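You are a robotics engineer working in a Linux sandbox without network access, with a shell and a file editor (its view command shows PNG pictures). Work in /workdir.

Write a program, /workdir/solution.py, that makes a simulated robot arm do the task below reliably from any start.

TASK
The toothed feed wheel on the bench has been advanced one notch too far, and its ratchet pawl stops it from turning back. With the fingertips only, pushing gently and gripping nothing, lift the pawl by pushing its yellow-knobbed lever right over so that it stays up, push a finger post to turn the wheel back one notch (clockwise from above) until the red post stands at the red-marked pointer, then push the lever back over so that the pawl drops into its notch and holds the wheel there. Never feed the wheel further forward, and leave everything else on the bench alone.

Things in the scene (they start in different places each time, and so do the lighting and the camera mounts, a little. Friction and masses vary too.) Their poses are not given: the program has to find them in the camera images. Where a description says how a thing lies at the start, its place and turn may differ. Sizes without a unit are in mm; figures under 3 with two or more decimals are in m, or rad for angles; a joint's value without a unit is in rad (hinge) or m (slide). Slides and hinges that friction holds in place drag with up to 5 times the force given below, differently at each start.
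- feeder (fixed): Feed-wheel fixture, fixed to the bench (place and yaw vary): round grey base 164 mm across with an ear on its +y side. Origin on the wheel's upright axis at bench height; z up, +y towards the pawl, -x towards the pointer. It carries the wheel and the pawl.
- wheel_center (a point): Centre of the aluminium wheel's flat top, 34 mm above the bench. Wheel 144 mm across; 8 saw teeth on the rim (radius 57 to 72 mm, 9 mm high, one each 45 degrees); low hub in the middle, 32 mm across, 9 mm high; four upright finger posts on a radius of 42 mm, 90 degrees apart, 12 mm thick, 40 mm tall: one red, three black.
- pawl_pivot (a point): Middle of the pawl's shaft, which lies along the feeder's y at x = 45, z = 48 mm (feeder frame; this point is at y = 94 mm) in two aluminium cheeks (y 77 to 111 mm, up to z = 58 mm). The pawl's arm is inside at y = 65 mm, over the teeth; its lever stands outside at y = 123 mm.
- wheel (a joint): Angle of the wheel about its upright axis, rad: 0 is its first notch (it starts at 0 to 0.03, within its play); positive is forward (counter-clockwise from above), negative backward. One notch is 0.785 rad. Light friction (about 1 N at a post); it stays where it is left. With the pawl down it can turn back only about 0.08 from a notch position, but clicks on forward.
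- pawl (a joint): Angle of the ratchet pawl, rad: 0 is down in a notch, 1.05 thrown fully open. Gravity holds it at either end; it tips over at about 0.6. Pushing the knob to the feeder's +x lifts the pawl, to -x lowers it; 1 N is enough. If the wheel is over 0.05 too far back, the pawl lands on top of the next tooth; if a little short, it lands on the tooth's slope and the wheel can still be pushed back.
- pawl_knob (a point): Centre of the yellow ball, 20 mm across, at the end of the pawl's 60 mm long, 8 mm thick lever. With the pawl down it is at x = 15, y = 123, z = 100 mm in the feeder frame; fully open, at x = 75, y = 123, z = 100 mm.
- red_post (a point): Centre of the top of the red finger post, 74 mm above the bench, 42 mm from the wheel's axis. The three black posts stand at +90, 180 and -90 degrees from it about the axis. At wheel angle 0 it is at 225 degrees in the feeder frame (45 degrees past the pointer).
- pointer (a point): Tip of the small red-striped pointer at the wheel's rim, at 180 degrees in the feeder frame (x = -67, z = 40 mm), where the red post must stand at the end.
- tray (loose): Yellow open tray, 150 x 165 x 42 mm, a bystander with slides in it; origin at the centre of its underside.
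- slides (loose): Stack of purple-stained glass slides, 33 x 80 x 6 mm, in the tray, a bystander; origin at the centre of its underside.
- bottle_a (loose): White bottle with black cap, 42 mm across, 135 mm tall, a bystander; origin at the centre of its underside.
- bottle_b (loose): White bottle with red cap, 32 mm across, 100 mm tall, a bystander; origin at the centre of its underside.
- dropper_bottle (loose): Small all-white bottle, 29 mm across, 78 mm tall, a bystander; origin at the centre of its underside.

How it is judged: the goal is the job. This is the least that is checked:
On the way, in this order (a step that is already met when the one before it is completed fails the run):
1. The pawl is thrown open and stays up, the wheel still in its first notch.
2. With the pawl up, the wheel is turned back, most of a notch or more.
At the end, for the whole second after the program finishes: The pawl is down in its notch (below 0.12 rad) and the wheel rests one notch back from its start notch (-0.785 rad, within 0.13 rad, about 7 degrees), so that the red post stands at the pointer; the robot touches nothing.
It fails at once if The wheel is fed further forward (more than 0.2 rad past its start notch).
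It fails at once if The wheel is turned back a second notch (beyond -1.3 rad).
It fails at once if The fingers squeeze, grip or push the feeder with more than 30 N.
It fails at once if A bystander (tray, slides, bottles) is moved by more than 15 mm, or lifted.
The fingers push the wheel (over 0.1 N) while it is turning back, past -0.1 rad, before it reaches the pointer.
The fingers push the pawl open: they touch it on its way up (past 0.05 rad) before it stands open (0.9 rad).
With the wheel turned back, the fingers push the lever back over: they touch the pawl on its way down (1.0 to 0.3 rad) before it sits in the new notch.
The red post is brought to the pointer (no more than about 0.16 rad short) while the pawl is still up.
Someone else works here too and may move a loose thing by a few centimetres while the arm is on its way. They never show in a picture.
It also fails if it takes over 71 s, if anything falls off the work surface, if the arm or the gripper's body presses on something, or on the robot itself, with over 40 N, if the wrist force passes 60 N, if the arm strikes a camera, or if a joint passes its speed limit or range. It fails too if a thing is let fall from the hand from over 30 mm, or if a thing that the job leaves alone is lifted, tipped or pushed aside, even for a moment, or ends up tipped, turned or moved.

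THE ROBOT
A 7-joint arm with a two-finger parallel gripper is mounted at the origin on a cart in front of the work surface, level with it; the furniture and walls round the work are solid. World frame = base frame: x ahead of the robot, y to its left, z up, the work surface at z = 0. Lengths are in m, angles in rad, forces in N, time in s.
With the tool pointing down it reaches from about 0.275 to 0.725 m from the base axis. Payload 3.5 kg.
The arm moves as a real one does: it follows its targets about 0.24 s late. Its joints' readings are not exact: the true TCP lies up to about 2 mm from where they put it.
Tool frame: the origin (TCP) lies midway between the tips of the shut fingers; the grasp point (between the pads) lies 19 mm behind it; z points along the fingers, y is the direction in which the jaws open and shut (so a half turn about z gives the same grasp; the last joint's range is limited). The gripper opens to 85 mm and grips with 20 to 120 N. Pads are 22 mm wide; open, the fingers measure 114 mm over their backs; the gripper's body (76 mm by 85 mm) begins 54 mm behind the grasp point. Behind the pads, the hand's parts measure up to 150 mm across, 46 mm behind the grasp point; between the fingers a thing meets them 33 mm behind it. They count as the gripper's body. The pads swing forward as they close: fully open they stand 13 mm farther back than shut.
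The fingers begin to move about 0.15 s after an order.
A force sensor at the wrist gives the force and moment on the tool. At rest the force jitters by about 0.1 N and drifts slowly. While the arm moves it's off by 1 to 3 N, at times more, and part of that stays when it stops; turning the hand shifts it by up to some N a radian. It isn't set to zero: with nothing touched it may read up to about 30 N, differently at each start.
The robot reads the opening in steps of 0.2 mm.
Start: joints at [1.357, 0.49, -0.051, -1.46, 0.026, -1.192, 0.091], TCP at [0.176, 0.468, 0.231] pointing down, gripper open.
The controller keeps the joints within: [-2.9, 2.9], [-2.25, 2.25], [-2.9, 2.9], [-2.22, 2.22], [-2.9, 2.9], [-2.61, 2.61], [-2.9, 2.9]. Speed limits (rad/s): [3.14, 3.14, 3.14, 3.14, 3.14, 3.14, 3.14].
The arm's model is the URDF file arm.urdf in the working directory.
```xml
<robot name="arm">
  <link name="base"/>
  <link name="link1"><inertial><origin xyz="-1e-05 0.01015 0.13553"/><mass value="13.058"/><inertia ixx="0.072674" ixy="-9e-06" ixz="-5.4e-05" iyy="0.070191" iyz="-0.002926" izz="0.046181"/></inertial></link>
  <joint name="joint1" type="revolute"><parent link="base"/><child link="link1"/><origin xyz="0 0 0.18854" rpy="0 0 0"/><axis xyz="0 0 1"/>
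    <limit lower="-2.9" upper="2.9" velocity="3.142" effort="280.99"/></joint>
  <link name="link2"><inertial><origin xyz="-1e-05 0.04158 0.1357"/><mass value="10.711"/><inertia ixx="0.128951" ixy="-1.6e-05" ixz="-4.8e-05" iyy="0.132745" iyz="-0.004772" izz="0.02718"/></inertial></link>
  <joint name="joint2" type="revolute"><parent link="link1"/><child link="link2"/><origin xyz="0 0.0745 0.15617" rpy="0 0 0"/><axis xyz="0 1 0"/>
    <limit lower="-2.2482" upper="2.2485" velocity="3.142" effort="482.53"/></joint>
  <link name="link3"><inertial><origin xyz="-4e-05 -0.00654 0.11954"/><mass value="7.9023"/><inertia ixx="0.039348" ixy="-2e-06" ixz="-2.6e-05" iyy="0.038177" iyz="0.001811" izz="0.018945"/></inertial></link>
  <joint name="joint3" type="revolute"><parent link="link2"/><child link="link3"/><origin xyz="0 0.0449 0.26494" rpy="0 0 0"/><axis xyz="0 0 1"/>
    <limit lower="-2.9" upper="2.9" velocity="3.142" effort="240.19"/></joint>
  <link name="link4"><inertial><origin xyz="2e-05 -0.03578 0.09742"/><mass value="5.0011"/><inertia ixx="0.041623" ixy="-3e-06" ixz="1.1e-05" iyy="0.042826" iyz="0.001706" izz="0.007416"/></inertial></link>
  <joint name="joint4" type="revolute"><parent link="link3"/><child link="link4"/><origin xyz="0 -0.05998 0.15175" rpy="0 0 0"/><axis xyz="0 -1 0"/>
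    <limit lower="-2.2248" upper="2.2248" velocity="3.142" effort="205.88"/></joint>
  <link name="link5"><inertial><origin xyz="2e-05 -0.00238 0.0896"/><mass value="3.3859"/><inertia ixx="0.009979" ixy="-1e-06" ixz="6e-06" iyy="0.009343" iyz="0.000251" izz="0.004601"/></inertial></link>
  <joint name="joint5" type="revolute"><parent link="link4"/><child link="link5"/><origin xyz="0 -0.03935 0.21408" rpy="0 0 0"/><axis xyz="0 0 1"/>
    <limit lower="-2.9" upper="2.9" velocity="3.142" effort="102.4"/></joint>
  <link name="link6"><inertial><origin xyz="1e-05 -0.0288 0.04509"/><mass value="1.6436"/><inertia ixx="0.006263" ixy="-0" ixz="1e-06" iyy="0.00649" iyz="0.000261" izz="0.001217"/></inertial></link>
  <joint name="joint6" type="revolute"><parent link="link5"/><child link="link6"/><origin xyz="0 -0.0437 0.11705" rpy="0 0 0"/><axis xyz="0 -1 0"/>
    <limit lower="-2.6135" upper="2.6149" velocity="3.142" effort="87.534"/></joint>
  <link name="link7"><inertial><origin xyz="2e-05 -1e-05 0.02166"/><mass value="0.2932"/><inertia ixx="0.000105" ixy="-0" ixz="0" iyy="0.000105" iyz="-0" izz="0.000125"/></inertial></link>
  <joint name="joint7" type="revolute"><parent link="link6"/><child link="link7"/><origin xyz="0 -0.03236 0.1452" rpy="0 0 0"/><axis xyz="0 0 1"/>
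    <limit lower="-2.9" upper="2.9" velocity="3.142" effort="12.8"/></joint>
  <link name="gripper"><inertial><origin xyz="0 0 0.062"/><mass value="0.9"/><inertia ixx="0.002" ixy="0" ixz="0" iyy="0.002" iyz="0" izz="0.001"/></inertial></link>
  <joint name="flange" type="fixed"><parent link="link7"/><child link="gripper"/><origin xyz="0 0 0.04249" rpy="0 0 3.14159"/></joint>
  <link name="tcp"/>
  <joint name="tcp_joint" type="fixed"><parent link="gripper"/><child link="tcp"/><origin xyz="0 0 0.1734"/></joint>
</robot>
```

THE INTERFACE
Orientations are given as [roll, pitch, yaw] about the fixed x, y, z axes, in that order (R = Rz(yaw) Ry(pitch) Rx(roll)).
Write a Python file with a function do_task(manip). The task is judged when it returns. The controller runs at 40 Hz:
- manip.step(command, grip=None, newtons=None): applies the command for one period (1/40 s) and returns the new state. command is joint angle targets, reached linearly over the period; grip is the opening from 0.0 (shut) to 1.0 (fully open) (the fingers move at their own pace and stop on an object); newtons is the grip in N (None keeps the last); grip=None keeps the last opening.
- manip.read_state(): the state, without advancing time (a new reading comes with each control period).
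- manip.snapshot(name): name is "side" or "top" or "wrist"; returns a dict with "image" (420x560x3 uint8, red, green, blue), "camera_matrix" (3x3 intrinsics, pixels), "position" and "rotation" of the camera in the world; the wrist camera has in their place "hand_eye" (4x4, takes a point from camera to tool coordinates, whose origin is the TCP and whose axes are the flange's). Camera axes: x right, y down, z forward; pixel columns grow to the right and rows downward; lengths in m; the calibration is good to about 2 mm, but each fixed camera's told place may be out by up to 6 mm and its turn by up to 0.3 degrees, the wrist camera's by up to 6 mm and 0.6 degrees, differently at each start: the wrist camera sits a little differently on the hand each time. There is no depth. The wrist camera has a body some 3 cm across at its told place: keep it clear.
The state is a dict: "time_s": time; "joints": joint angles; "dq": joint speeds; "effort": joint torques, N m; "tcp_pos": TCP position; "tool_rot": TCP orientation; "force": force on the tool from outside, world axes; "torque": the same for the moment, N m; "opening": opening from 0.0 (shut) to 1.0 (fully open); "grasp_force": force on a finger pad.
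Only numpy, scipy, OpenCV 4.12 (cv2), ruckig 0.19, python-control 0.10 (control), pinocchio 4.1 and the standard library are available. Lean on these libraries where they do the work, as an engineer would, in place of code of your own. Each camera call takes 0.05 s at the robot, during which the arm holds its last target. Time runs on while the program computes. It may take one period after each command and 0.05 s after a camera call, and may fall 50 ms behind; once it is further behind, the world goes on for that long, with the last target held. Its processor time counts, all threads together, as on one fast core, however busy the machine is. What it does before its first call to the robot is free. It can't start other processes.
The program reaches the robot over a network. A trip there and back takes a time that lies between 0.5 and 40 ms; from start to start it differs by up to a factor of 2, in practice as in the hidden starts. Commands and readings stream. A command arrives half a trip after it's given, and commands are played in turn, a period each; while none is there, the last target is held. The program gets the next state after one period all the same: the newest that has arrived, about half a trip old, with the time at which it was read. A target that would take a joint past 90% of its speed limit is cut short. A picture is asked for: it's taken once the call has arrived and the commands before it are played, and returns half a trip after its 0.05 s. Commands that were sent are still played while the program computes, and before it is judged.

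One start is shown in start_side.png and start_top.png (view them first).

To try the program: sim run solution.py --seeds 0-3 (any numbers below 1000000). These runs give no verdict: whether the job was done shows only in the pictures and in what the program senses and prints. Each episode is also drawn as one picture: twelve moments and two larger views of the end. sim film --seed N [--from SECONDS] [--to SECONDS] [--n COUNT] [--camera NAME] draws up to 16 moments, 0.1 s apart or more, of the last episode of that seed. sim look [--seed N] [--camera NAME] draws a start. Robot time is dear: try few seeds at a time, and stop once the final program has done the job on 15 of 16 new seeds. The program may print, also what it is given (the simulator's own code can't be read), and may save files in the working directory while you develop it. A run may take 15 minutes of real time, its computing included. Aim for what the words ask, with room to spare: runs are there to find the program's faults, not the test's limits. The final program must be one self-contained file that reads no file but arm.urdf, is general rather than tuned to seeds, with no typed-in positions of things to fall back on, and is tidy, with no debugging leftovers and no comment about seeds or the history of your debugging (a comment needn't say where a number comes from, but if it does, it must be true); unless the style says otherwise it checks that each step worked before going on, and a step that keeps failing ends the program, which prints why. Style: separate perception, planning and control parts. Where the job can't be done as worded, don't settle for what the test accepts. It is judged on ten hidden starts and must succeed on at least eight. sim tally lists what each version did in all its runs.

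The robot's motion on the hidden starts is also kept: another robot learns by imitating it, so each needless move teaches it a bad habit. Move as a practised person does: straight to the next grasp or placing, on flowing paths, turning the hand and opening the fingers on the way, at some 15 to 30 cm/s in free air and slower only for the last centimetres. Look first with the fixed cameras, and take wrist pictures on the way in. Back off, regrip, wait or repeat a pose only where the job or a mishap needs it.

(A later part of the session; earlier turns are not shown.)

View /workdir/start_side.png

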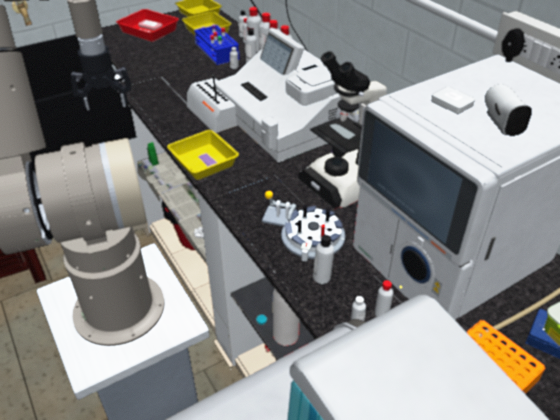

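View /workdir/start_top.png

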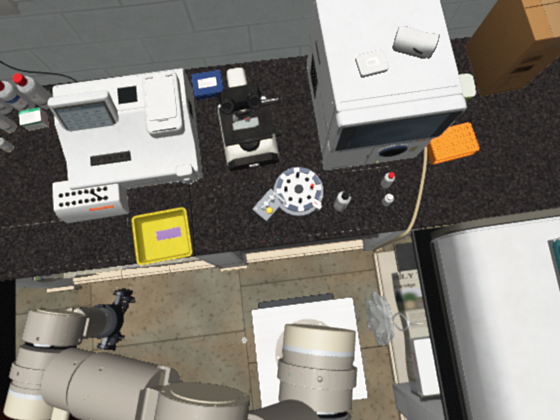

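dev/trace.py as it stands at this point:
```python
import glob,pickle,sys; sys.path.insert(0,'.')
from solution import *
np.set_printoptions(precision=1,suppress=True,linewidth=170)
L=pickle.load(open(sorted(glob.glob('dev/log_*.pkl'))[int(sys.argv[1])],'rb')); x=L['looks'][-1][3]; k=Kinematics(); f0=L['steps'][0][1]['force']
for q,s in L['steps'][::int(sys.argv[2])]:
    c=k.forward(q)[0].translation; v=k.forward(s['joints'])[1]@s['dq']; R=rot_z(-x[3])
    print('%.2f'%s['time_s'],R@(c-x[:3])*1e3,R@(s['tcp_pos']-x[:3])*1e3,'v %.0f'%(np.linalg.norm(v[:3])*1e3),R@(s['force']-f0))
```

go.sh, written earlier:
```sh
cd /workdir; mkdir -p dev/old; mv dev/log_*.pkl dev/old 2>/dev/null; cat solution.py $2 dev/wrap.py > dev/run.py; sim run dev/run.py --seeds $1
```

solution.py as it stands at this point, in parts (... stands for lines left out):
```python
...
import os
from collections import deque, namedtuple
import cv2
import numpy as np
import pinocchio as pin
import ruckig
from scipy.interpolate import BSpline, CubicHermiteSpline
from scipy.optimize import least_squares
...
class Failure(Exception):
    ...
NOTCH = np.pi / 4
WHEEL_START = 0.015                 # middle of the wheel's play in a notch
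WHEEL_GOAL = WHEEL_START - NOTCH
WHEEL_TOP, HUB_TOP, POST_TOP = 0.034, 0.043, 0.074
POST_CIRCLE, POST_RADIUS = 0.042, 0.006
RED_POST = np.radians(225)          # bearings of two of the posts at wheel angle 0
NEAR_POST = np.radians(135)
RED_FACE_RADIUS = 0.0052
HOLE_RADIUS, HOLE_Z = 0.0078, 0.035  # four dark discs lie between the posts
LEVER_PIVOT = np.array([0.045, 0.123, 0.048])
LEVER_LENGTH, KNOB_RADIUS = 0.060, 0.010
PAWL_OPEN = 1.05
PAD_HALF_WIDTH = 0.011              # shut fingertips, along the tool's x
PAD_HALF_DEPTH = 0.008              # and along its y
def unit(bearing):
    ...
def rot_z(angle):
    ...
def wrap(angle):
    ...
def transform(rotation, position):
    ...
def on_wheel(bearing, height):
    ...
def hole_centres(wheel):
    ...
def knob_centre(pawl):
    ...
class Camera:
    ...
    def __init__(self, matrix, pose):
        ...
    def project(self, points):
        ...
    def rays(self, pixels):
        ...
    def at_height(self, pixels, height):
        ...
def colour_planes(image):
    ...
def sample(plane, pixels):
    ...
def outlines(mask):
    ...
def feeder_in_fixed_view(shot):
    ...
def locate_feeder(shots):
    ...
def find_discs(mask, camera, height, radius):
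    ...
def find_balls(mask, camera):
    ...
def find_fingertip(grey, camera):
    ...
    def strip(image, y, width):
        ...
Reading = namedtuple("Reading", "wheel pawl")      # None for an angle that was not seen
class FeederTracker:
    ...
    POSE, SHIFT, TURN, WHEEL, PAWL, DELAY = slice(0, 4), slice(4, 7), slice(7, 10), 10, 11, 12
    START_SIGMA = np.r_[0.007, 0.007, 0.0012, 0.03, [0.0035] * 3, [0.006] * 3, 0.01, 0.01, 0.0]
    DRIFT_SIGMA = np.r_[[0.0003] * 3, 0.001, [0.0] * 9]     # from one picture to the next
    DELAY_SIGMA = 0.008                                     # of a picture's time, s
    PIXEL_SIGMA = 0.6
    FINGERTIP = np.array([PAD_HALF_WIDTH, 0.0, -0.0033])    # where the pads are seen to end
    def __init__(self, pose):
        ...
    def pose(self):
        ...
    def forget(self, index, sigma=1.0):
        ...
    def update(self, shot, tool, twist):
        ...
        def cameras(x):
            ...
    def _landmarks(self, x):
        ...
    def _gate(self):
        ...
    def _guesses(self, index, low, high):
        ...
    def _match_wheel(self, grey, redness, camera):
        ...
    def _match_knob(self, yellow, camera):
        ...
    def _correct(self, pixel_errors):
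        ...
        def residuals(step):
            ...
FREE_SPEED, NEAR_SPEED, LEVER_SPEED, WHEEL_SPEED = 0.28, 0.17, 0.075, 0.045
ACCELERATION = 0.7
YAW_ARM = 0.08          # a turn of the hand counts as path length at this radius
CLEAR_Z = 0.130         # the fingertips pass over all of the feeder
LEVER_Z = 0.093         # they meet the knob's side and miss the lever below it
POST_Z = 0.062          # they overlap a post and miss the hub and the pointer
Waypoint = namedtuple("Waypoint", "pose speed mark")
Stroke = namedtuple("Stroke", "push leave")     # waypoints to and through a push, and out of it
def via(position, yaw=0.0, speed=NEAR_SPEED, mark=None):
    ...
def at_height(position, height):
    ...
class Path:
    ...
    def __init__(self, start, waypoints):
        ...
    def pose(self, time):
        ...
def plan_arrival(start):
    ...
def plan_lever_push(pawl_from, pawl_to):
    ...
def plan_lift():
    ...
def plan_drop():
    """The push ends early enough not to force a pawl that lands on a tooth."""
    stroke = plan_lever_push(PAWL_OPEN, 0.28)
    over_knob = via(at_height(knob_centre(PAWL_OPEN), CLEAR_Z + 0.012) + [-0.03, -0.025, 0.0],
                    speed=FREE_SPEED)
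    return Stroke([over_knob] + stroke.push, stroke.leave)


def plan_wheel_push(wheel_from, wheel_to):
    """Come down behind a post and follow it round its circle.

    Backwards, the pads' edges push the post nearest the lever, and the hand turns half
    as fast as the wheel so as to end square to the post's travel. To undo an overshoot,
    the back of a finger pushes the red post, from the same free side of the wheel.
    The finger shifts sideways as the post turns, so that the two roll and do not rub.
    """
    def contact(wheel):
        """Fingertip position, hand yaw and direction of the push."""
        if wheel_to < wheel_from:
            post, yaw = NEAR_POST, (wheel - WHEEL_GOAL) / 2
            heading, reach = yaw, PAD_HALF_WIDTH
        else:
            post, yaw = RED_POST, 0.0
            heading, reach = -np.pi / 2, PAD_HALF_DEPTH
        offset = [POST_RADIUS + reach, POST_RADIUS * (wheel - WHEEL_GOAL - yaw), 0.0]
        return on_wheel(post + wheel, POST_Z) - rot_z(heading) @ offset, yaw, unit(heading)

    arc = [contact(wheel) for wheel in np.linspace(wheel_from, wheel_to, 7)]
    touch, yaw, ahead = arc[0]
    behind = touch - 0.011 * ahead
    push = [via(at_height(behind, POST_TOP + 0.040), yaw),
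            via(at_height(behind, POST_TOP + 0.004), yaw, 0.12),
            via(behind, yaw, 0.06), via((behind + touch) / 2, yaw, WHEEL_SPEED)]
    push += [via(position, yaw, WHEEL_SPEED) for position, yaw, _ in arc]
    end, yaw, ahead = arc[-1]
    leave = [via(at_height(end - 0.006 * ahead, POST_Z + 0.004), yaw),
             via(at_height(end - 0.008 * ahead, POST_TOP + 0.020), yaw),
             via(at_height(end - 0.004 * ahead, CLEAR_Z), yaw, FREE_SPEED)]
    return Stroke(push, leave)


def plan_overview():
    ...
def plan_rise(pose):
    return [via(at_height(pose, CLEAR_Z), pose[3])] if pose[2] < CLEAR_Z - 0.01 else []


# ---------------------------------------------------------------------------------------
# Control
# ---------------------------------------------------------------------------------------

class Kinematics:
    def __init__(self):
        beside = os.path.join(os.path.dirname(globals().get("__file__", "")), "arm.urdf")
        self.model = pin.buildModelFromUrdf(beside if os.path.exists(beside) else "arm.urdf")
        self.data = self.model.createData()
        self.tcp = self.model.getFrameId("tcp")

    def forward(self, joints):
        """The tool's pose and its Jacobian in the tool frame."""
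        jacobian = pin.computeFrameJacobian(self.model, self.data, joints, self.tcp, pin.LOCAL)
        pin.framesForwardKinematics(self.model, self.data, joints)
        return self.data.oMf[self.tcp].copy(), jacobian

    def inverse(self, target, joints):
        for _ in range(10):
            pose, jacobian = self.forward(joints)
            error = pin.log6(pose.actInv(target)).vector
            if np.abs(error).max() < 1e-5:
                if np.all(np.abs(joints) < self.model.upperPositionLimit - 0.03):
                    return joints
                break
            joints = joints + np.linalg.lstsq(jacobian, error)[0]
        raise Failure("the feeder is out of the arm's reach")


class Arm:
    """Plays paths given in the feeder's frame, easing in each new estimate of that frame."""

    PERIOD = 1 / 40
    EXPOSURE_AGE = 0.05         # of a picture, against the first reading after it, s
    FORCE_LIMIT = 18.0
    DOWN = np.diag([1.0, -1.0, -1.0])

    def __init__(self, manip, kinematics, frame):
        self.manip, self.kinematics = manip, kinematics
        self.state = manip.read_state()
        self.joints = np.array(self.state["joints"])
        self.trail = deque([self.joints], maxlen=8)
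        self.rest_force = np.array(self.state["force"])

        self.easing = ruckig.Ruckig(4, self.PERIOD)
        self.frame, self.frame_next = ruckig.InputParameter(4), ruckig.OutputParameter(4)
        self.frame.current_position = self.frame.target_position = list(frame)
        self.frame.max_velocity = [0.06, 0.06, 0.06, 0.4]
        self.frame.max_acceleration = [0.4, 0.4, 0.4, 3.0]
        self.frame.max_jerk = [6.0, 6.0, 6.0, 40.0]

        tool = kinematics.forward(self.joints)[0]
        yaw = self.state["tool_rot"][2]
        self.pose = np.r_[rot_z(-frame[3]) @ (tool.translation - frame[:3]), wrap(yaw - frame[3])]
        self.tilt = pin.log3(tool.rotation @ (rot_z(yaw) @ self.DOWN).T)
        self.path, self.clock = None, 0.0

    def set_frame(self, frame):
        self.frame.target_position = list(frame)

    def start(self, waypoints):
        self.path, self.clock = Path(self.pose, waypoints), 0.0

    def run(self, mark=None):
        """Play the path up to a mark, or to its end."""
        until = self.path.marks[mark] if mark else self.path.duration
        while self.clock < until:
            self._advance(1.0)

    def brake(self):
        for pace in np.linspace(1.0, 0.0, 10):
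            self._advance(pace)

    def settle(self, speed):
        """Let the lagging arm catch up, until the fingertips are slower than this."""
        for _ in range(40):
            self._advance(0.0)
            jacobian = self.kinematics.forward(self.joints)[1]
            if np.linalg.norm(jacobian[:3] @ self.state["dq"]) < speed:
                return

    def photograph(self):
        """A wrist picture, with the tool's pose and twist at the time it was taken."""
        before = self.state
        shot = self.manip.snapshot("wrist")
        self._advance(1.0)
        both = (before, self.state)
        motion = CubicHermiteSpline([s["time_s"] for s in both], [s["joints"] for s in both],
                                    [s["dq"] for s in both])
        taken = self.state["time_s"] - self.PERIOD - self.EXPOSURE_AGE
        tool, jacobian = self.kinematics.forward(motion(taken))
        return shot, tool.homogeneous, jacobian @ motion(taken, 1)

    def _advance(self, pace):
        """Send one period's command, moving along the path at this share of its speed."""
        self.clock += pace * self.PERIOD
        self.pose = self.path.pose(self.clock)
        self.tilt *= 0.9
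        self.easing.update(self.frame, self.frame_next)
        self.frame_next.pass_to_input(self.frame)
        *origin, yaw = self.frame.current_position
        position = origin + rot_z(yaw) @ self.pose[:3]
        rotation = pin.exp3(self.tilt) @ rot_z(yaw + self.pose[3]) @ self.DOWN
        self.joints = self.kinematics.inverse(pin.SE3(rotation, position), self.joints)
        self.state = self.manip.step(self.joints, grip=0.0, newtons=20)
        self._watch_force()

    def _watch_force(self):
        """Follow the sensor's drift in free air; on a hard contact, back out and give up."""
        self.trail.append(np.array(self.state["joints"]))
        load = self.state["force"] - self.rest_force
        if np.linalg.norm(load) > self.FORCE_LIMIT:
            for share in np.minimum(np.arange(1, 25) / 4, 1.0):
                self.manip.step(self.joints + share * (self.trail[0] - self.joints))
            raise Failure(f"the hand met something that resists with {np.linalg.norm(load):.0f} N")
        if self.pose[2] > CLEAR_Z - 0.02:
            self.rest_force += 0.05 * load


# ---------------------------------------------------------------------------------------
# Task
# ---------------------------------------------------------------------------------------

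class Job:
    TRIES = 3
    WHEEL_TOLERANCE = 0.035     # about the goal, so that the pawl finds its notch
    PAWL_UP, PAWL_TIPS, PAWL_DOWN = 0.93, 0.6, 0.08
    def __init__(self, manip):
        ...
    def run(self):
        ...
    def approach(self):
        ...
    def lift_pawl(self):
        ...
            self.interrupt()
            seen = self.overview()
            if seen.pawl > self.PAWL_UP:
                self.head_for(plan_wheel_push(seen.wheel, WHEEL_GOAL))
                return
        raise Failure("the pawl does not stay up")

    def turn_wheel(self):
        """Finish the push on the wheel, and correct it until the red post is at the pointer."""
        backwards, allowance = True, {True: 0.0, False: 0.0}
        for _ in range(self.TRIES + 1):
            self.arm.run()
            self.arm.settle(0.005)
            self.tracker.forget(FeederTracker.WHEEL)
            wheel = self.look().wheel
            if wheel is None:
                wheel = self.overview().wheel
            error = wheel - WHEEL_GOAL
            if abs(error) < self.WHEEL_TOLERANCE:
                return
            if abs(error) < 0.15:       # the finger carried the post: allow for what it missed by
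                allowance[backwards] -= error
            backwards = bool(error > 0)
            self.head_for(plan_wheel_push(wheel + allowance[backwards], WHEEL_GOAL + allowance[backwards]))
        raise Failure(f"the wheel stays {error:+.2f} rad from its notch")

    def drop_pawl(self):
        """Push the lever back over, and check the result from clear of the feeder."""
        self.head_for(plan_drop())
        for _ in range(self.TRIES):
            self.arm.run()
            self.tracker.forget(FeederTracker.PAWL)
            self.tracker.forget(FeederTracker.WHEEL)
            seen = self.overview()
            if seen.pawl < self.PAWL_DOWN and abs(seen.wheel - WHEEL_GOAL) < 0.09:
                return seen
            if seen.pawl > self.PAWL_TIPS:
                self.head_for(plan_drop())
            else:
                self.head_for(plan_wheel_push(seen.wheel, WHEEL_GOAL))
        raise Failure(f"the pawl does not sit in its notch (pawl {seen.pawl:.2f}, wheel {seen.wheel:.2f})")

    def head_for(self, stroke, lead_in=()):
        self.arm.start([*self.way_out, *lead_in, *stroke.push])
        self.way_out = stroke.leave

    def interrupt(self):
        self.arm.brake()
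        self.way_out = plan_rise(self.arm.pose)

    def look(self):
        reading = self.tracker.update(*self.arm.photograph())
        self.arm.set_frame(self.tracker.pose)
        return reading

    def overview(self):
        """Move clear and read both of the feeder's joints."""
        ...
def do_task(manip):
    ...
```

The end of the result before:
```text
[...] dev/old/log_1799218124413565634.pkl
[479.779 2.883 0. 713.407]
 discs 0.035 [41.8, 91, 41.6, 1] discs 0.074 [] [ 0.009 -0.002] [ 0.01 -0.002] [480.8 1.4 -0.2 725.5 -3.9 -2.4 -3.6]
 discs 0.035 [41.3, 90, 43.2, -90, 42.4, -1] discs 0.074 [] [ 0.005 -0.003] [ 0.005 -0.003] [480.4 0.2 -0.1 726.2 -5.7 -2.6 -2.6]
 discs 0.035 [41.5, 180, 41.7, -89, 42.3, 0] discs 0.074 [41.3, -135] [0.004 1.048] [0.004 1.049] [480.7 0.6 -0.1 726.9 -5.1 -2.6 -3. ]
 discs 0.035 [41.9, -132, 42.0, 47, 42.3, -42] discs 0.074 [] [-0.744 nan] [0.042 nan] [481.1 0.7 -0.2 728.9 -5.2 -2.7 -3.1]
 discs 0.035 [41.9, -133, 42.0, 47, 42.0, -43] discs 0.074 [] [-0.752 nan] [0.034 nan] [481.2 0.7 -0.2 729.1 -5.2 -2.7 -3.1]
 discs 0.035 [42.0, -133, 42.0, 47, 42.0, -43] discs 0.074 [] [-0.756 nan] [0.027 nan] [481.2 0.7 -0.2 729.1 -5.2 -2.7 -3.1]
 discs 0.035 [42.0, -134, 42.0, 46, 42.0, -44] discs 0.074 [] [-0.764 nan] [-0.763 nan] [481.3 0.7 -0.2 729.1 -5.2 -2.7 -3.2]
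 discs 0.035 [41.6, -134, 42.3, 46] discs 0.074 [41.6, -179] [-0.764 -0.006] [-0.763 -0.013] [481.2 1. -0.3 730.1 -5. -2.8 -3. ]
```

```bash
cd /workdir; python - <<'E'
s=open('solution.py').read()
def rep(a,b):
    global s
    assert s.count(a)==1,a
    s=s.replace(a,b)
rep("def plan_wheel_push(wheel_from, wheel_to):\n    \"\"\"Come down behind a post and follow it round its circle.","def plan_wheel_push(wheel_from, wheel_to, touching=False):\n    \"\"\"Come down behind a post, unless already touching it, and follow it round its circle.")
rep('''    push = [via(at_height(behind, POST_TOP + 0.040), yaw),
            via(at_height(behind, POST_TOP + 0.004), yaw, 0.12),
            via(behind, yaw, 0.06), via((behind + touch) / 2, yaw, WHEEL_SPEED)]
    push += [via(position, yaw, WHEEL_SPEED) for position, yaw, _ in arc]
''','''    descent = [via(at_height(behind, POST_TOP + 0.040), yaw),
               via(at_height(behind, POST_TOP + 0.004), yaw, 0.12),
               via(behind, yaw, 0.06), via((behind + touch) / 2, yaw, WHEEL_SPEED)]
    push = [via(position, yaw, WHEEL_SPEED) for position, yaw, _ in arc]
''')
rep('''yaw, FREE_SPEED)]
    return Stroke(push, leave)''','''yaw, FREE_SPEED)]
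    return Stroke(push if touching else descent + push, leave)''')
a=s.index("    def turn_wheel"); b=s.index("    def head_for")
s=s[:a]+'''    def turn_wheel(self):
        """Finish the push on the wheel, and correct it until the red post is at the pointer."""
        sense, allowance = -1, {-1: 0.0, 1: 0.0}    # what pushes in each sense have missed by
        for _ in range(self.TRIES + 1):
            self.finish_wheel_push()
            wheel = self.look().wheel
            at_post = wheel is not None
            if not at_post:
                wheel = self.overview().wheel
            error = wheel - WHEEL_GOAL
            if abs(error) < self.WHEEL_TOLERANCE:
                return
            carried = abs(error) < 0.15             # otherwise the finger has lost the post
            if carried:
                allowance[sense] -= error
            touching = at_post and carried and error * sense < 0
            if touching:
                self.way_out = []
            sense = -1 if error > 0 else 1
            self.head_for(plan_wheel_push(wheel + allowance[sense], WHEEL_GOAL + allowance[sense], touching))
        raise Failure(f"the wheel stays {error:+.2f} rad from its notch")

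    def drop_pawl(self):
        """Push the lever back over, and check the result from clear of the feeder."""
        seen = Reading(WHEEL_GOAL, PAWL_OPEN)
        for _ in range(self.TRIES):
            if seen.pawl > self.PAWL_TIPS:
                self.head_for(plan_drop())
                self.arm.run()
            else:                                   # it lies on a tooth: bring the notch under it
                self.head_for(plan_wheel_push(seen.wheel, WHEEL_GOAL))
                self.finish_wheel_push()
            self.tracker.forget(FeederTracker.PAWL)
            self.tracker.forget(FeederTracker.WHEEL)
            seen = self.overview()
            if seen.pawl < self.PAWL_DOWN and abs(seen.wheel - WHEEL_GOAL) < 2 * self.WHEEL_TOLERANCE:
                return seen
        raise Failure(f"the pawl does not sit in its notch (pawl {seen.pawl:.2f}, wheel {seen.wheel:.2f})")

    def finish_wheel_push(self):
        self.arm.run()
        self.arm.settle(0.005)
        self.tracker.forget(FeederTracker.WHEEL)

'''+s[b:]
rep("WHEEL_TOLERANCE = 0.035","WHEEL_TOLERANCE = 0.045")
open('solution.py','w').write(s)
E
cat > dev/fA.py <<'E'

# fault injection: weak first lift, then overshoot of the wheel
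_pl=plan_lift; _n=[0,0]
def plan_lift():
    _n[0]+=1; s=_pl()
    if _n[0]>1: return s
    w=plan_lever_push(0,0.35); return Stroke(w.push,w.leave+s.leave[-1:])
_pw=plan_wheel_push
def plan_wheel_push(a,b,t=False):
    return _pw(a,b-0.17 if a>-.1 else b,t)
E
cat > dev/fB.py <<'E'

# fault injection: every backward push falls short; weak first drop
_pw=plan_wheel_push
def plan_wheel_push(a,b,t=False): return _pw(a+(.09 if t else 0),b+0.09,t)
_pd=plan_drop; _n=[0]
def plan_drop():
    _n[0]+=1; s=_pd()
    if _n[0]>1: return s
    w=plan_lever_push(PAWL_OPEN,0.85); return Stroke(s.push[:1]+w.push,w.leave)
E
cat > dev/fC.py <<'E'

# fault injection: overshoot goes unnoticed, pawl lands on a tooth
_pw=plan_wheel_push
def plan_wheel_push(a,b,t=False): return _pw(a,b-0.12 if a>-.1 else b,t)
Job.turn_wheel=Job.finish_wheel_push
E
bash dev/go.sh 3 dev/fA.py; bash dev/go.sh 4 dev/fB.py; bash dev/go.sh 5 dev/fC.py
```

```text
seed 3: ran (19.42 s)
  peaks (forces smoothed over 0.04 s; joint_speed as a share of its limit): {'wrist_N': 5.36, 'joint_speed': 0.32}
  printed:
    t=2.14 [ 0.006 -0.003] [ 477.9   48.4   -0.1 1491.2    0.1   -1.2   -0.3] delay 1 v 222 cpu 23
    t=2.63 [ 0.004 -0.003] [ 477.5   50.1   -0.1 1491.2   -0.5   -1.4    0.2] delay -2 v 143 cpu 23
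    t=4.05 [ 0.004 -0.006] [ 477.6   49.7    0.2 1490.    -0.8   -1.5    1. ] delay -9 v 132 cpu 23
    t=5.31 [ 0.004 -0.006] [ 477.6   49.8    0.2 1490.3   -0.8   -1.5    1. ] delay 0 v 25 cpu 21
    t=7.78 [0.003 1.051] [ 477.6   49.7    0.4 1491.4   -0.8   -1.5    1. ] delay -8 v 150 cpu 20
    t=10.54 [-0.94   nan] [ 477.8   49.7    0.4 1491.9   -0.9   -1.6    1.2] delay -0 v 4 cpu 26
    t=12.58 [-0.671    nan] [ 477.8   49.8    0.3 1492.3   -0.8   -1.6    1.1] delay -0 v 4 cpu 23
    t=14.60 [-0.772    nan] [ 477.8   49.7    0.3 1492.3   -0.8   -1.6    1.1] delay 0 v 4 cpu 23
    t=18.11 [-0.779 -0.006] [ 477.7   49.8    0.2 1492.    -0.8   -1.6    1.2] delay 2 v 24 cpu 24
    Done: the pawl is down (-0.01 rad), the wheel at -0.779 rad.
seed 3 drawn, picture: /workdir/pics/film_11_3.png
1 run
seed 4: ran (14.58 s)
  peaks (forces smoothed over 0.04 s; joint_speed as a share of its limit): {'wrist_N': 3.54, 'joint_speed': 0.28}
  printed:
    t=1.86 [0.018 0.001] [476.5  66.6  -0.6 933.6  -1.6  -1.4  -4.9] delay -1 v 232 cpu 29
    t=2.35 [0.018 0.   ] [477.   66.3  -0.7 933.2  -1.3  -1.3  -5.6] delay -3 v 148 cpu 22
    t=4.22 [0.017 1.05 ] [476.9  65.9  -0.5 932.5  -1.8  -1.3  -5.1] delay -8 v 155 cpu 26
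    t=6.61 [-0.683    nan] [476.9  65.7  -0.4 931.7  -1.8  -1.3  -5. ] delay -0 v 4 cpu 23
    t=7.15 [-0.769    nan] [476.9  65.7  -0.5 931.8  -1.8  -1.3  -5.1] delay 0 v 3 cpu 23
    t=10.33 [-0.775  1.056] [476.9  65.8  -0.5 932.7  -1.6  -1.3  -5. ] delay 2 v 27 cpu 19
    t=13.28 [-0.775 -0.002] [476.9  65.9  -0.5 932.9  -1.6  -1.3  -5. ] delay -0 v 25 cpu 18
    Done: the pawl is down (-0.00 rad), the wheel at -0.775 rad.
seed 4 drawn, picture: /workdir/pics/film_12_4.png
1 run
seed 5: ran (11.77 s)
  peaks (forces smoothed over 0.04 s; joint_speed as a share of its limit): {'wrist_N': 3.37, 'joint_speed': 0.28}
  printed:
    t=2.03 [ 0.009 -0.002] [480.8   1.4  -0.2 725.5  -3.9  -2.4  -3.6] delay -1 v 228 cpu 18
    t=2.52 [ 0.005 -0.003] [480.4   0.3  -0.1 726.3  -5.7  -2.6  -2.6] delay 5 v 147 cpu 26
    t=4.38 [0.004 1.048] [480.8   0.6  -0.1 727.1  -5.1  -2.6  -3. ] delay 2 v 149 cpu 21
    t=10.45 [-0.853 -0.009] [481.    1.1  -0.3 728.6  -4.8  -2.6  -3.2] delay 2 v 26 cpu 25
    Done: the pawl is down (-0.01 rad), the wheel at -0.853 rad.
seed 5 drawn, picture: /workdir/pics/film_13_5.png
1 run
```

```bash
cd /workdir; sed -i 's/^PAD_HALF_DEPTH = 0.008 .*/PAD_HALF_DEPTH = 0.012              # and along its y, at the height of a post'"'"'s top/' solution.py; grep -n PAD_HALF_DEPTH solution.py; sed -i 's/b-0.12/b-0.22/' dev/fC.py; bash dev/go.sh 6 dev/fC.py; bash dev/go.sh 7-10;  python dev/trace.py 0 4 | sed -n 36,90p
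```

```text
45:PAD_HALF_DEPTH = 0.012              # and along its y, at the height of a post's top
462:            heading, reach = -np.pi / 2, PAD_HALF_DEPTH
seed 6: ran (15.24 s)
  peaks (forces smoothed over 0.04 s; joint_speed as a share of its limit): {'wrist_N': 8.26, 'joint_speed': 0.29}
  printed:
    t=1.89 [0.02  0.001] [ 494.3  117.5    0.1 1448.8   -0.1   -2.7    0.7] delay 0 v 234 cpu 29
    t=2.38 [0.022 0.002] [ 494.5  117.4    0.2 1446.6   -0.2   -2.9    1.2] delay 4 v 150 cpu 25
    t=4.25 [0.023 1.059] [ 494.5  117.1    0.4 1444.8   -0.5   -3.1    1.8] delay -2 v 152 cpu 16
    t=10.51 [-1.014  0.151] [ 494.4  117.4    0.3 1445.8   -0.4   -3.     1.8] delay 2 v 23 cpu 26
    t=13.93 [-0.76 -0.  ] [ 494.4  117.4    0.4 1445.9   -0.3   -3.     1.8] delay 0 v 26 cpu 20
    Done: the pawl is down (-0.00 rad), the wheel at -0.760 rad.
seed 6 drawn, picture: /workdir/pics/film_14_6.png
1 run
seed 7: ran (11.48 s)
  peaks (forces smoothed over 0.04 s; joint_speed as a share of its limit): {'wrist_N': 2.61, 'joint_speed': 0.26}
  printed:
    t=1.81 [ 0.011 -0.002] [ 494.1  129.8    0.  1319.2   -0.3    1.    -0. ] delay -1 v 231 cpu 29
    t=2.27 [ 0.01  -0.002] [ 494.   129.5   -0.1 1317.2    0.1    1.2   -0.5] delay -3 v 149 cpu 23
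    t=4.14 [0.009 1.053] [ 494.   129.3    0.2 1317.5   -0.5    1.1    0.2] delay -9 v 159 cpu 21
    t=6.68 [-0.772    nan] [ 494.   129.1    0.3 1316.4   -0.5    1.1    0.2] delay 0 v 4 cpu 23
    t=10.18 [-0.78  -0.003] [ 493.9  129.1    0.3 1316.7   -0.5    1.2    0.2] delay 0 v 24 cpu 22
    Done: the pawl is down (-0.00 rad), the wheel at -0.780 rad.
seed 8: ran (11.63 s)
  peaks (forces smoothed over 0.04 s; joint_speed as a share of its limit): {'wrist_N': 6.06, 'joint_speed': 0.27}
  printed:
    t=1.94 [0.018 0.001] [ 487.3   80.1   -0.1 1217.2    1.     1.7   -0.2] delay 0 v 226 cpu 32
    t=2.41 [0.019 0.001] [ 486.5   82.2   -0.2 1219.2    0.6    1.8   -0.3] delay -5 v 146 cpu 19
    t=4.27 [0.018 1.054] [ 486.4   82.2   -0.1 1220.4    0.5    1.8   -0.2] delay -3 v 161 cpu 18
    t=6.83 [-0.771    nan] [ 486.5   81.9    0.  1219.8    0.4    1.6    0.2] delay 0 v 4 cpu 25
    t=10.32 [-0.779  0.003] [ 486.4   81.9    0.1 1220.2    0.5    1.6    0.3] delay 1 v 24 cpu 24
    Done: the pawl is down (0.00 rad), the wheel at -0.779 rad.
seed 9: ran (11.98 s)
  peaks (forces smoothed over 0.04 s; joint_speed as a share of its limit): {'wrist_N': 5.91, 'joint_speed': 0.31}
  printed:
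    t=2.23 [ 0.013 -0.001] [ 506.4   13.7   -0.  1428.4   -0.3   -2.8   -0.3] delay -0 v 226 cpu 52
    t=2.75 [ 0.013 -0.   ] [ 506.2   13.5   -0.  1426.9   -0.3   -2.8   -0.2] delay -0 v 146 cpu 26
    t=4.58 [0.014 1.052] [ 506.1   13.3   -0.  1425.9   -0.2   -2.8   -0. ] delay 3 v 149 cpu 33
    t=7.15 [-0.791    nan] [ 506.    12.5    0.1 1422.7   -0.1   -2.8    0.4] delay 0 v 4 cpu 22
    t=10.67 [-0.8   -0.002] [ 506.    12.7    0.1 1422.5    0.1   -2.8    0.7] delay 3 v 23 cpu 25
    Done: the pawl is down (-0.00 rad), the wheel at -0.800 rad.
seed 10: ran (11.74 s)
  peaks (forces smoothed over 0.04 s; joint_speed as a share of its limit): {'wrist_N': 6.29, 'joint_speed': 0.26}
  printed:
    t=2.05 [ 0.012 -0.001] [ 503.7   47.5   -0.6 1280.6    3.     2.2   -3.5] delay -2 v 227 cpu 31
    t=2.53 [ 0.012 -0.001] [ 504.1   46.4   -0.5 1279.2    3.1    2.2   -3.5] delay 1 v 151 cpu 22
    t=4.39 [0.012 1.052] [ 504.    46.4   -0.4 1279.8    3.     2.2   -3.3] delay -1 v 154 cpu 13
    t=6.95 [-0.77   nan] [ 504.    45.9   -0.3 1278.1    3.1    2.3   -3.1] delay 0 v 4 cpu 25
    t=10.43 [-0.778  0.001] [ 504.    46.    -0.4 1278.1    3.2    2.3   -2.9] delay 2 v 26 cpu 22
    Done: the pawl is down (0.00 rad), the wheel at -0.778 rad.
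seed 7 drawn, picture: /workdir/pics/film_18_7.png
seed 8 drawn, picture: /workdir/pics/film_18_8.png
seed 9 drawn, picture: /workdir/pics/film_18_9.png
seed 10 drawn, picture: /workdir/pics/film_18_10.png
4 run
3.77 [ 24.6 113.8 124.4] [ 38.5 124.3 103.3] v 115 [ 0.6  0.7 -0.4]
3.88 [ 14.2 101.9 126.1] [ 33.6 119.9 113.7] v 120 [0.2 0.6 0.8]
3.98 [  3.6  88.9 124.9] [ 26.8 113.  120.5] v 129 [0.1 0.1 0.5]
4.14 [ -6.8  76.  123. ] [  9.5  95.2 124.3] v 148 [-1.5  0.5  0.2]
4.24 [-17.2  63.3 121.2] [  1.8  85.7 125.2] v 105 [-0.1  0.2  0.1]
4.34 [-27.3  50.8 118.6] [ -6.   76.4 124.6] v 135 [ 0.1  0.2 -0.1]
4.44 [-37.1  38.5 115. ] [-14.9  65.5 123.1] v 149 [ 0.7 -1.  -0.2]
4.54 [-46.5  26.9 109.1] [-24.5  53.8 120.8] v 155 [0.3 0.2 0.6]
4.64 [-52.5  19.3 100. ] [-34.6  42.5 117.3] v 157 [-0.2  0.8 -0.2]
4.74 [-54.8  16.5  87.6] [-43.4  31.4 111.7] v 143 [-0.2 -0.2  0.5]
4.84 [-54.9  16.3  75.6] [-49.9  23.4 103.4] v 125 [-0.8  0.4 -0.1]
4.94 [-54.5  16.5  66.7] [-52.7  17.4  93.6] v 115 [-0.2 -0.1  0.7]
5.04 [-52.   17.5  62.2] [-53.9  16.2  82.1] v 116 [ 0.4 -0.1 -0.1]
5.14 [-47.8  19.3  61.9] [-53.9  17.2  72.3] v 79 [-0.5  0.1 -0.5]
5.24 [-44.3  21.7  61.9] [-52.5  17.7  66.8] v 40 [-0.3 -0.1 -0.2]
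5.34 [-42.   24.5  61.9] [-49.1  18.6  64.5] v 48 [-0.7 -0.3 -0.3]
5.44 [-39.9  27.2  61.9] [-44.8  21.   63.3] v 45 [-1.4 -0.   1.2]
5.54 [-37.6  29.7  61.9] [-43.   23.4  62.9] v 30 [-1.6 -0.   1.7]
5.64 [-35.2  32.   61.9] [-40.8  26.   62.6] v 36 [-1.8 -0.4  1.5]
5.74 [-32.6  34.2  61.9] [-38.4  28.7  62.3] v 36 [-1.2 -0.4  1.5]
5.84 [-29.8  36.1  61.9] [-36.1  31.6  62. ] v 38 [-1.3 -0.8  1. ]
5.94 [-27.   37.8  61.9] [-34.1  34.4  61.6] v 32 [-1.5 -0.5  0.3]
6.04 [-24.   39.4  61.9] [-31.4  36.3  61.6] v 33 [-1.4  0.2  1.5]
6.14 [-20.9  40.7  61.9] [-28.5  38.   61.5] v 34 [-1.8  0.9  1.6]
6.24 [-17.9  41.8  61.9] [-25.5  39.6  61.6] v 34 [-1.3  0.7  1.8]
6.34 [-17.5  42.   61.9] [-22.5  40.9  61.6] v 33 [-1.1  0.2  1.7]
6.44 [-17.5  42.   61.9] [-19.9  41.8  61.6] v 20 [-0.7 -0.4  1.2]
6.54 [-17.5  42.   61.9] [-18.6  42.2  61.6] v 8 [-1.  -0.1  0. ]
6.71 [-17.7  42.   62.1] [-18.   42.4  61.7] v 2 [-1.1  0.2 -0.9]
6.81 [-21.   42.   66.2] [-17.9  42.4  61.7] v 2 [-1.3  0.6 -0.9]
6.91 [-23.9  42.   78. ] [-18.3  42.5  62.1] v 21 [ 0.3 -0.3 -0.1]
7.01 [-24.5  42.   94.9] [-20.1  43.5  66.2] v 81 [ 0.4 -0.1 -0.6]
7.11 [-22.2  43.1 111.4] [-22.5  43.6  76.8] v 136 [ 0.1  0.3 -0.4]
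7.21 [-15.8  47.7 122.2] [-23.4  42.   91.6] v 150 [-1.1 -0.4  0.2]
7.31 [ -3.4  57.6 130.1] [-21.3  42.9 105.6] v 136 [-0.3 -0.6  0.8]
7.41 [ 15.6  72.4 135.7] [-15.5  47.3 117. ] v 148 [-1.1 -0.2  0.3]
7.51 [ 38.3  88.5 138.8] [ -3.9  56.4 125.6] v 195 [-1.2  0.   0.2]
7.61 [ 61.7 102.  139.8] [ 12.7  68.8 132.1] v 237 [-0.  -0.1  0.6]
7.71 [ 82.9 111.7 138.6] [ 32.8  82.3 136.5] v 245 [ 0.2 -0.3  0.1]
7.81 [ 99.7 118.3 135. ] [ 53.2  94.1 139.4] v 240 [-0.   0.   0.7]
7.91 [109.  121.8 128.3] [ 74.  104.2 139.8] v 214 [0.8 0.5 0.4]
8.01 [112.  122.9 117.9] [ 90.7 112.2 136.9] v 157 [0.2 0.6 0.9]
8.11 [112.  122.9 107.1] [101.2 117.5 130.6] v 123 [0.7 0.4 0.4]
8.21 [110.5 122.9  98.2] [107.1 119.5 121.2] v 105 [ 0.4  0.6 -0.1]
8.31 [105.2 122.9  93.8] [109.6 120.  111.7] v 101 [ 0.4 -0.   0. ]
8.41 [ 97.7 122.9  93. ] [108.3 121.8 102.8] v 78 [ 0.5  0.7 -0.4]
8.51 [ 90.2 122.9  93. ] [105.1 123.2  97.5] v 56 [0.4 0.3 0.1]
8.61 [ 82.7 122.9  93. ] [ 99.7 123.9  94.1] v 79 [ 0.6  0.3 -0.1]
8.71 [ 75.2 122.9  93. ] [ 92.8 123.4  93.1] v 65 [ 1.7 -0.4  1.1]
8.81 [ 67.7 122.9  93. ] [ 85.5 122.9  93.3] v 78 [0.8 0.1 0.9]
8.91 [ 60.2 122.9  93. ] [ 77.8 122.8  93.2] v 75 [ 0.3 -0.2  0.4]
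9.01 [ 53.2 122.9  93. ] [ 70.4 122.8  93.2] v 74 [ 0.7 -0.2  0.4]
9.11 [ 51.6 122.9  93.2] [ 62.9 122.8  93.1] v 72 [ 0.  -0.1 -0.7]
9.21 [ 54.1 122.9  97.8] [ 57.  122.8  93.2] v 44 [-0.4 -0.2 -0.5]
9.31 [ 56.8 122.2 109.4] [ 54.8 122.7  94.2] v 24 [-0.4  0.  -0.6]
```

```bash
cd /workdir; awk 'length>105{print FILENAME": "FNR": "length}' solution.py; sed -n 205,330p solution.py; sed -n 405,490p solution.py
```

```text
solution.py: 685: 109
solution.py: 703: 107
    def strip(image, y, width):
        return np.roll(cv2.blur(image, (round(width / cell) | 1, 1)), -round(y / cell), axis=1)

    along = cv2.blur(patch, (1, round(0.012 / cell) | 1))
    light = np.minimum(strip(along, -0.004, 0.003), strip(along, 0.004, 0.003))
    dark = np.maximum.reduce([strip(along, y, 0.002) for y in (-0.0095, 0.0, 0.0095)])
    score = np.where(np.abs(ys) < 0.012, light - dark, 0.0)
    row, column = np.unravel_index(score.argmax(), score.shape)
    if score[row, column] < 20:
        return None

    ridge = (strip(patch, -0.004, 0.003) + strip(patch, 0.004, 0.003)) / 2 - strip(patch, 0.0, 0.002)
    near = slice(column - 8, column + 9)
    across = ridge[max(row - 20, 0):row + 20, near].mean(axis=0)
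    y = np.average(ys[near], weights=np.maximum(across - across.max() / 2, 0.0))
    profile = ridge[row:, round((y - ys[0]) / cell)]
    end = np.argmax(profile < across.max() / 2)
    if end == 0:
        return None
    return camera.project(np.array([PAD_HALF_WIDTH, y, zs[row + end] - cell / 2]))


Reading = namedtuple("Reading", "wheel pawl")      # None for an angle that was not seen


class FeederTracker:
    """Iterated Kalman filter on the wrist pictures.

    It estimates the feeder's pose, its two joints and the error of the camera's mount.
    The fingertip is a landmark too, which ties what is seen to where the fingers are.
    """

    POSE, SHIFT, TURN, WHEEL, PAWL, DELAY = slice(0, 4), slice(4, 7), slice(7, 10), 10, 11, 12
    START_SIGMA = np.r_[0.007, 0.007, 0.0012, 0.03, [0.0035] * 3, [0.006] * 3, 0.01, 0.01, 0.0]
    DRIFT_SIGMA = np.r_[[0.0003] * 3, 0.001, [0.0] * 9]     # from one picture to the next
    DELAY_SIGMA = 0.008                                     # of a picture's time, s
    PIXEL_SIGMA = 0.6
    FINGERTIP = np.array([PAD_HALF_WIDTH, 0.0, -0.0033])    # where the pads are seen to end

    def __init__(self, pose):
        self.state = np.r_[pose, np.zeros(6), WHEEL_START, 0.0, 0.0]
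        self.covariance = np.diag(self.START_SIGMA ** 2)

    @property
    def pose(self):
        return self.state[self.POSE].copy()

    def forget(self, index, sigma=1.0):
        """Drop what is known of one value, as when a joint has been pushed."""
        self.covariance[index, :] = self.covariance[:, index] = 0.0
        self.covariance[index, index] = sigma ** 2

    def update(self, shot, tool, twist):
        """Take in a wrist picture, given the tool's pose and its twist (tool frame)."""
        self.covariance += np.diag(self.DRIFT_SIGMA ** 2)
        self.state[self.DELAY] = 0.0
        self.forget(self.DELAY, self.DELAY_SIGMA)

        def cameras(x):
            """The camera in the tool's frame and in the feeder's."""
            told = shot["hand_eye"]
            mount = transform(pin.exp3(x[self.TURN]) @ told[:3, :3], told[:3, 3] + x[self.SHIFT])
            turn = rot_z(-x[3])
            moved = tool @ pin.exp6(twist * x[self.DELAY]).homogeneous
            return (Camera(shot["camera_matrix"], mount),
                    Camera(shot["camera_matrix"], transform(turn, -turn @ x[:3]) @ moved @ mount))

        grey, redness, yellow = colour_planes(shot["image"])
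        tip = find_fingertip(grey, cameras(self.state)[0])
        if tip is not None:
            self._correct(lambda x: cameras(x)[0].project(self.FINGERTIP) - tip)

        camera = cameras(self.state)[1]
        wheel, knob = self._match_wheel(grey, redness, camera), self._match_knob(yellow, camera)
        seen = {**wheel, **knob}
        if not seen:
            return Reading(None, None)
        rows, pixels = list(seen), camera.project(np.array(list(seen.values())))
        if not self._correct(lambda x: cameras(x)[1].project(self._landmarks(x)[rows]) - pixels):
            return Reading(None, None)
        return Reading(self.state[self.WHEEL] if wheel else None,
                       self.state[self.PAWL] if knob else None)

    def _landmarks(self, x):
        """Rows 0 to 3: the holes; 4: the red post's top; 5: the knob."""
        return np.vstack([hole_centres(x[self.WHEEL]), on_wheel(RED_POST + x[self.WHEEL], POST_TOP),
                          knob_centre(x[self.PAWL])])

    def _gate(self):
        """How far from its expected place a landmark may be found."""
        return 0.005 + 2 * np.sqrt(self.covariance[0, 0])

    def _guesses(self, index, low, high):
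        """The values of a joint worth trying: its whole range if it has been pushed."""
        if self.covariance[index, index] < 0.1:
            return self.state[index:index + 1].copy()
        return np.linspace(low, high, 40)

    def _match_wheel(self, grey, redness, camera):
        """The wheel's landmarks, by row, if at least two are found."""
        top = np.array([[r * unit(a) + [0, 0, WHEEL_TOP] for a in range(6)] for r in (0.025, 0.05)])
        white = np.percentile(sample(grey, camera.project(top)), 85)
        holes = find_discs(grey < 0.6 * white, camera, HOLE_Z, HOLE_RADIUS)
        if len(holes) == 0:
            return {}
        gate = self._gate()
        guesses = self._guesses(self.WHEEL, -1.3, 0.2)
        gaps = np.array([np.linalg.norm(hole_centres(w)[:, None] - holes, axis=2) for w in guesses])
        best = np.minimum(gaps.min(axis=2), gate).sum(axis=1).argmin()
        found = {k: holes[gap.argmin()] for k, gap in enumerate(gaps[best]) if gap.min() < gate}

        red = redness[redness > 60]
        if red.size:
            expected = on_wheel(RED_POST + guesses[best], POST_TOP)
            for face in find_discs(redness > 0.8 * np.percentile(red, 97), camera, POST_TOP,
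                                   RED_FACE_RADIUS):
                if np.linalg.norm(face - expected) < gate:
                    found[4] = face
        if len(found) < 2:
            return {}
        self.state[self.WHEEL] = guesses[best]
        return found

    def _match_knob(self, yellow, camera):
        """The knob, by row, if found. Its range from the camera counts less than its bearing."""
        guesses = self._guesses(self.PAWL, 0.0, PAWL_OPEN)
    def pose(self, time):
        return np.array([np.interp(time, self.times, column) for column in self.poses.T])


def plan_arrival(start):
    """From afar to above the lever, where the wrist camera gets its first view."""
    above = knob_centre(0.0) + [-0.030, 0.0, 0.075]
    along = [(0.45, 0.5, 0.1), (0.8, 1.0, 0.55)]    # share of the way, the turn and the descent
    return [via(start[:3] + (above - start[:3]) * [way, way, descent], start[3] * (1 - turn), FREE_SPEED)
            for way, turn, descent in along] + [via(above, mark="first view")]


def plan_lever_push(pawl_from, pawl_to):
    """Come down beside the knob and carry it well past its tipping point."""
    sense = np.sign(pawl_to - pawl_from)
    ahead = np.array([sense, 0.0, 0.0])
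    touch, end = (at_height(knob_centre(pawl), LEVER_Z) - (KNOB_RADIUS + PAD_HALF_WIDTH) * ahead
                  for pawl in (pawl_from, pawl_to))
    behind = touch - 0.016 * ahead
    push = [via(at_height(behind, CLEAR_Z + 0.008)),
            via(at_height(behind, LEVER_Z + 0.020), speed=0.11, mark="last view"),
            via(behind, speed=LEVER_SPEED), via(touch, speed=LEVER_SPEED),
            via((touch + end) / 2, speed=LEVER_SPEED), via(end, speed=LEVER_SPEED)]
    leave = [via(at_height(end - 0.008 * ahead, LEVER_Z + 0.012)),
             via(at_height(end - 0.014 * ahead, CLEAR_Z))]
    return Stroke(push, leave)


def plan_lift():
    """The way out leads towards the wheel, past a good view of the raised knob."""
    stroke = plan_lever_push(0.0, 0.88)
    return Stroke(stroke.push, stroke.leave + [via([0.0, 0.085, CLEAR_Z - 0.005], mark="check")])


def plan_drop():
    """The push ends early enough not to force a pawl that lands on a tooth."""
    stroke = plan_lever_push(PAWL_OPEN, 0.28)
    over_knob = via(at_height(knob_centre(PAWL_OPEN), CLEAR_Z + 0.012) + [-0.03, -0.025, 0.0],
                    speed=FREE_SPEED)
    return Stroke([over_knob] + stroke.push, stroke.leave)


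def plan_wheel_push(wheel_from, wheel_to, touching=False):
    """Come down behind a post, unless already touching it, and follow it round its circle.

    Backwards, the pads' edges push the post nearest the lever, and the hand turns half
    as fast as the wheel so as to end square to the post's travel. To undo an overshoot,
    the back of a finger pushes the red post, from the same free side of the wheel.
    The finger shifts sideways as the post turns, so that the two roll and do not rub.
    """
    def contact(wheel):
        """Fingertip position, hand yaw and direction of the push."""
        if wheel_to < wheel_from:
            post, yaw = NEAR_POST, (wheel - WHEEL_GOAL) / 2
            heading, reach = yaw, PAD_HALF_WIDTH
        else:
            post, yaw = RED_POST, 0.0
            heading, reach = -np.pi / 2, PAD_HALF_DEPTH
        offset = [POST_RADIUS + reach, POST_RADIUS * (wheel - WHEEL_GOAL - yaw), 0.0]
        return on_wheel(post + wheel, POST_Z) - rot_z(heading) @ offset, yaw, unit(heading)

    arc = [contact(wheel) for wheel in np.linspace(wheel_from, wheel_to, 7)]
    touch, yaw, ahead = arc[0]
    behind = touch - 0.011 * ahead
    descent = [via(at_height(behind, POST_TOP + 0.040), yaw),
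               via(at_height(behind, POST_TOP + 0.004), yaw, 0.12),
               via(behind, yaw, 0.06), via((behind + touch) / 2, yaw, WHEEL_SPEED)]
    push = [via(position, yaw, WHEEL_SPEED) for position, yaw, _ in arc]
    end, yaw, ahead = arc[-1]
    leave = [via(at_height(end - 0.006 * ahead, POST_Z + 0.004), yaw),
             via(at_height(end - 0.008 * ahead, POST_TOP + 0.020), yaw),
             via(at_height(end - 0.004 * ahead, CLEAR_Z), yaw, FREE_SPEED)]
    return Stroke(push if touching else descent + push, leave)


def plan_overview():
    """To where the wrist camera sees both the wheel and the knob."""
    return [via(knob_centre(0.0) + [0.0, -0.020, 0.060])]


def plan_rise(pose):
    return [via(at_height(pose, CLEAR_Z), pose[3])] if pose[2] < CLEAR_Z - 0.01 else []


# ---------------------------------------------------------------------------------------
# Control
```

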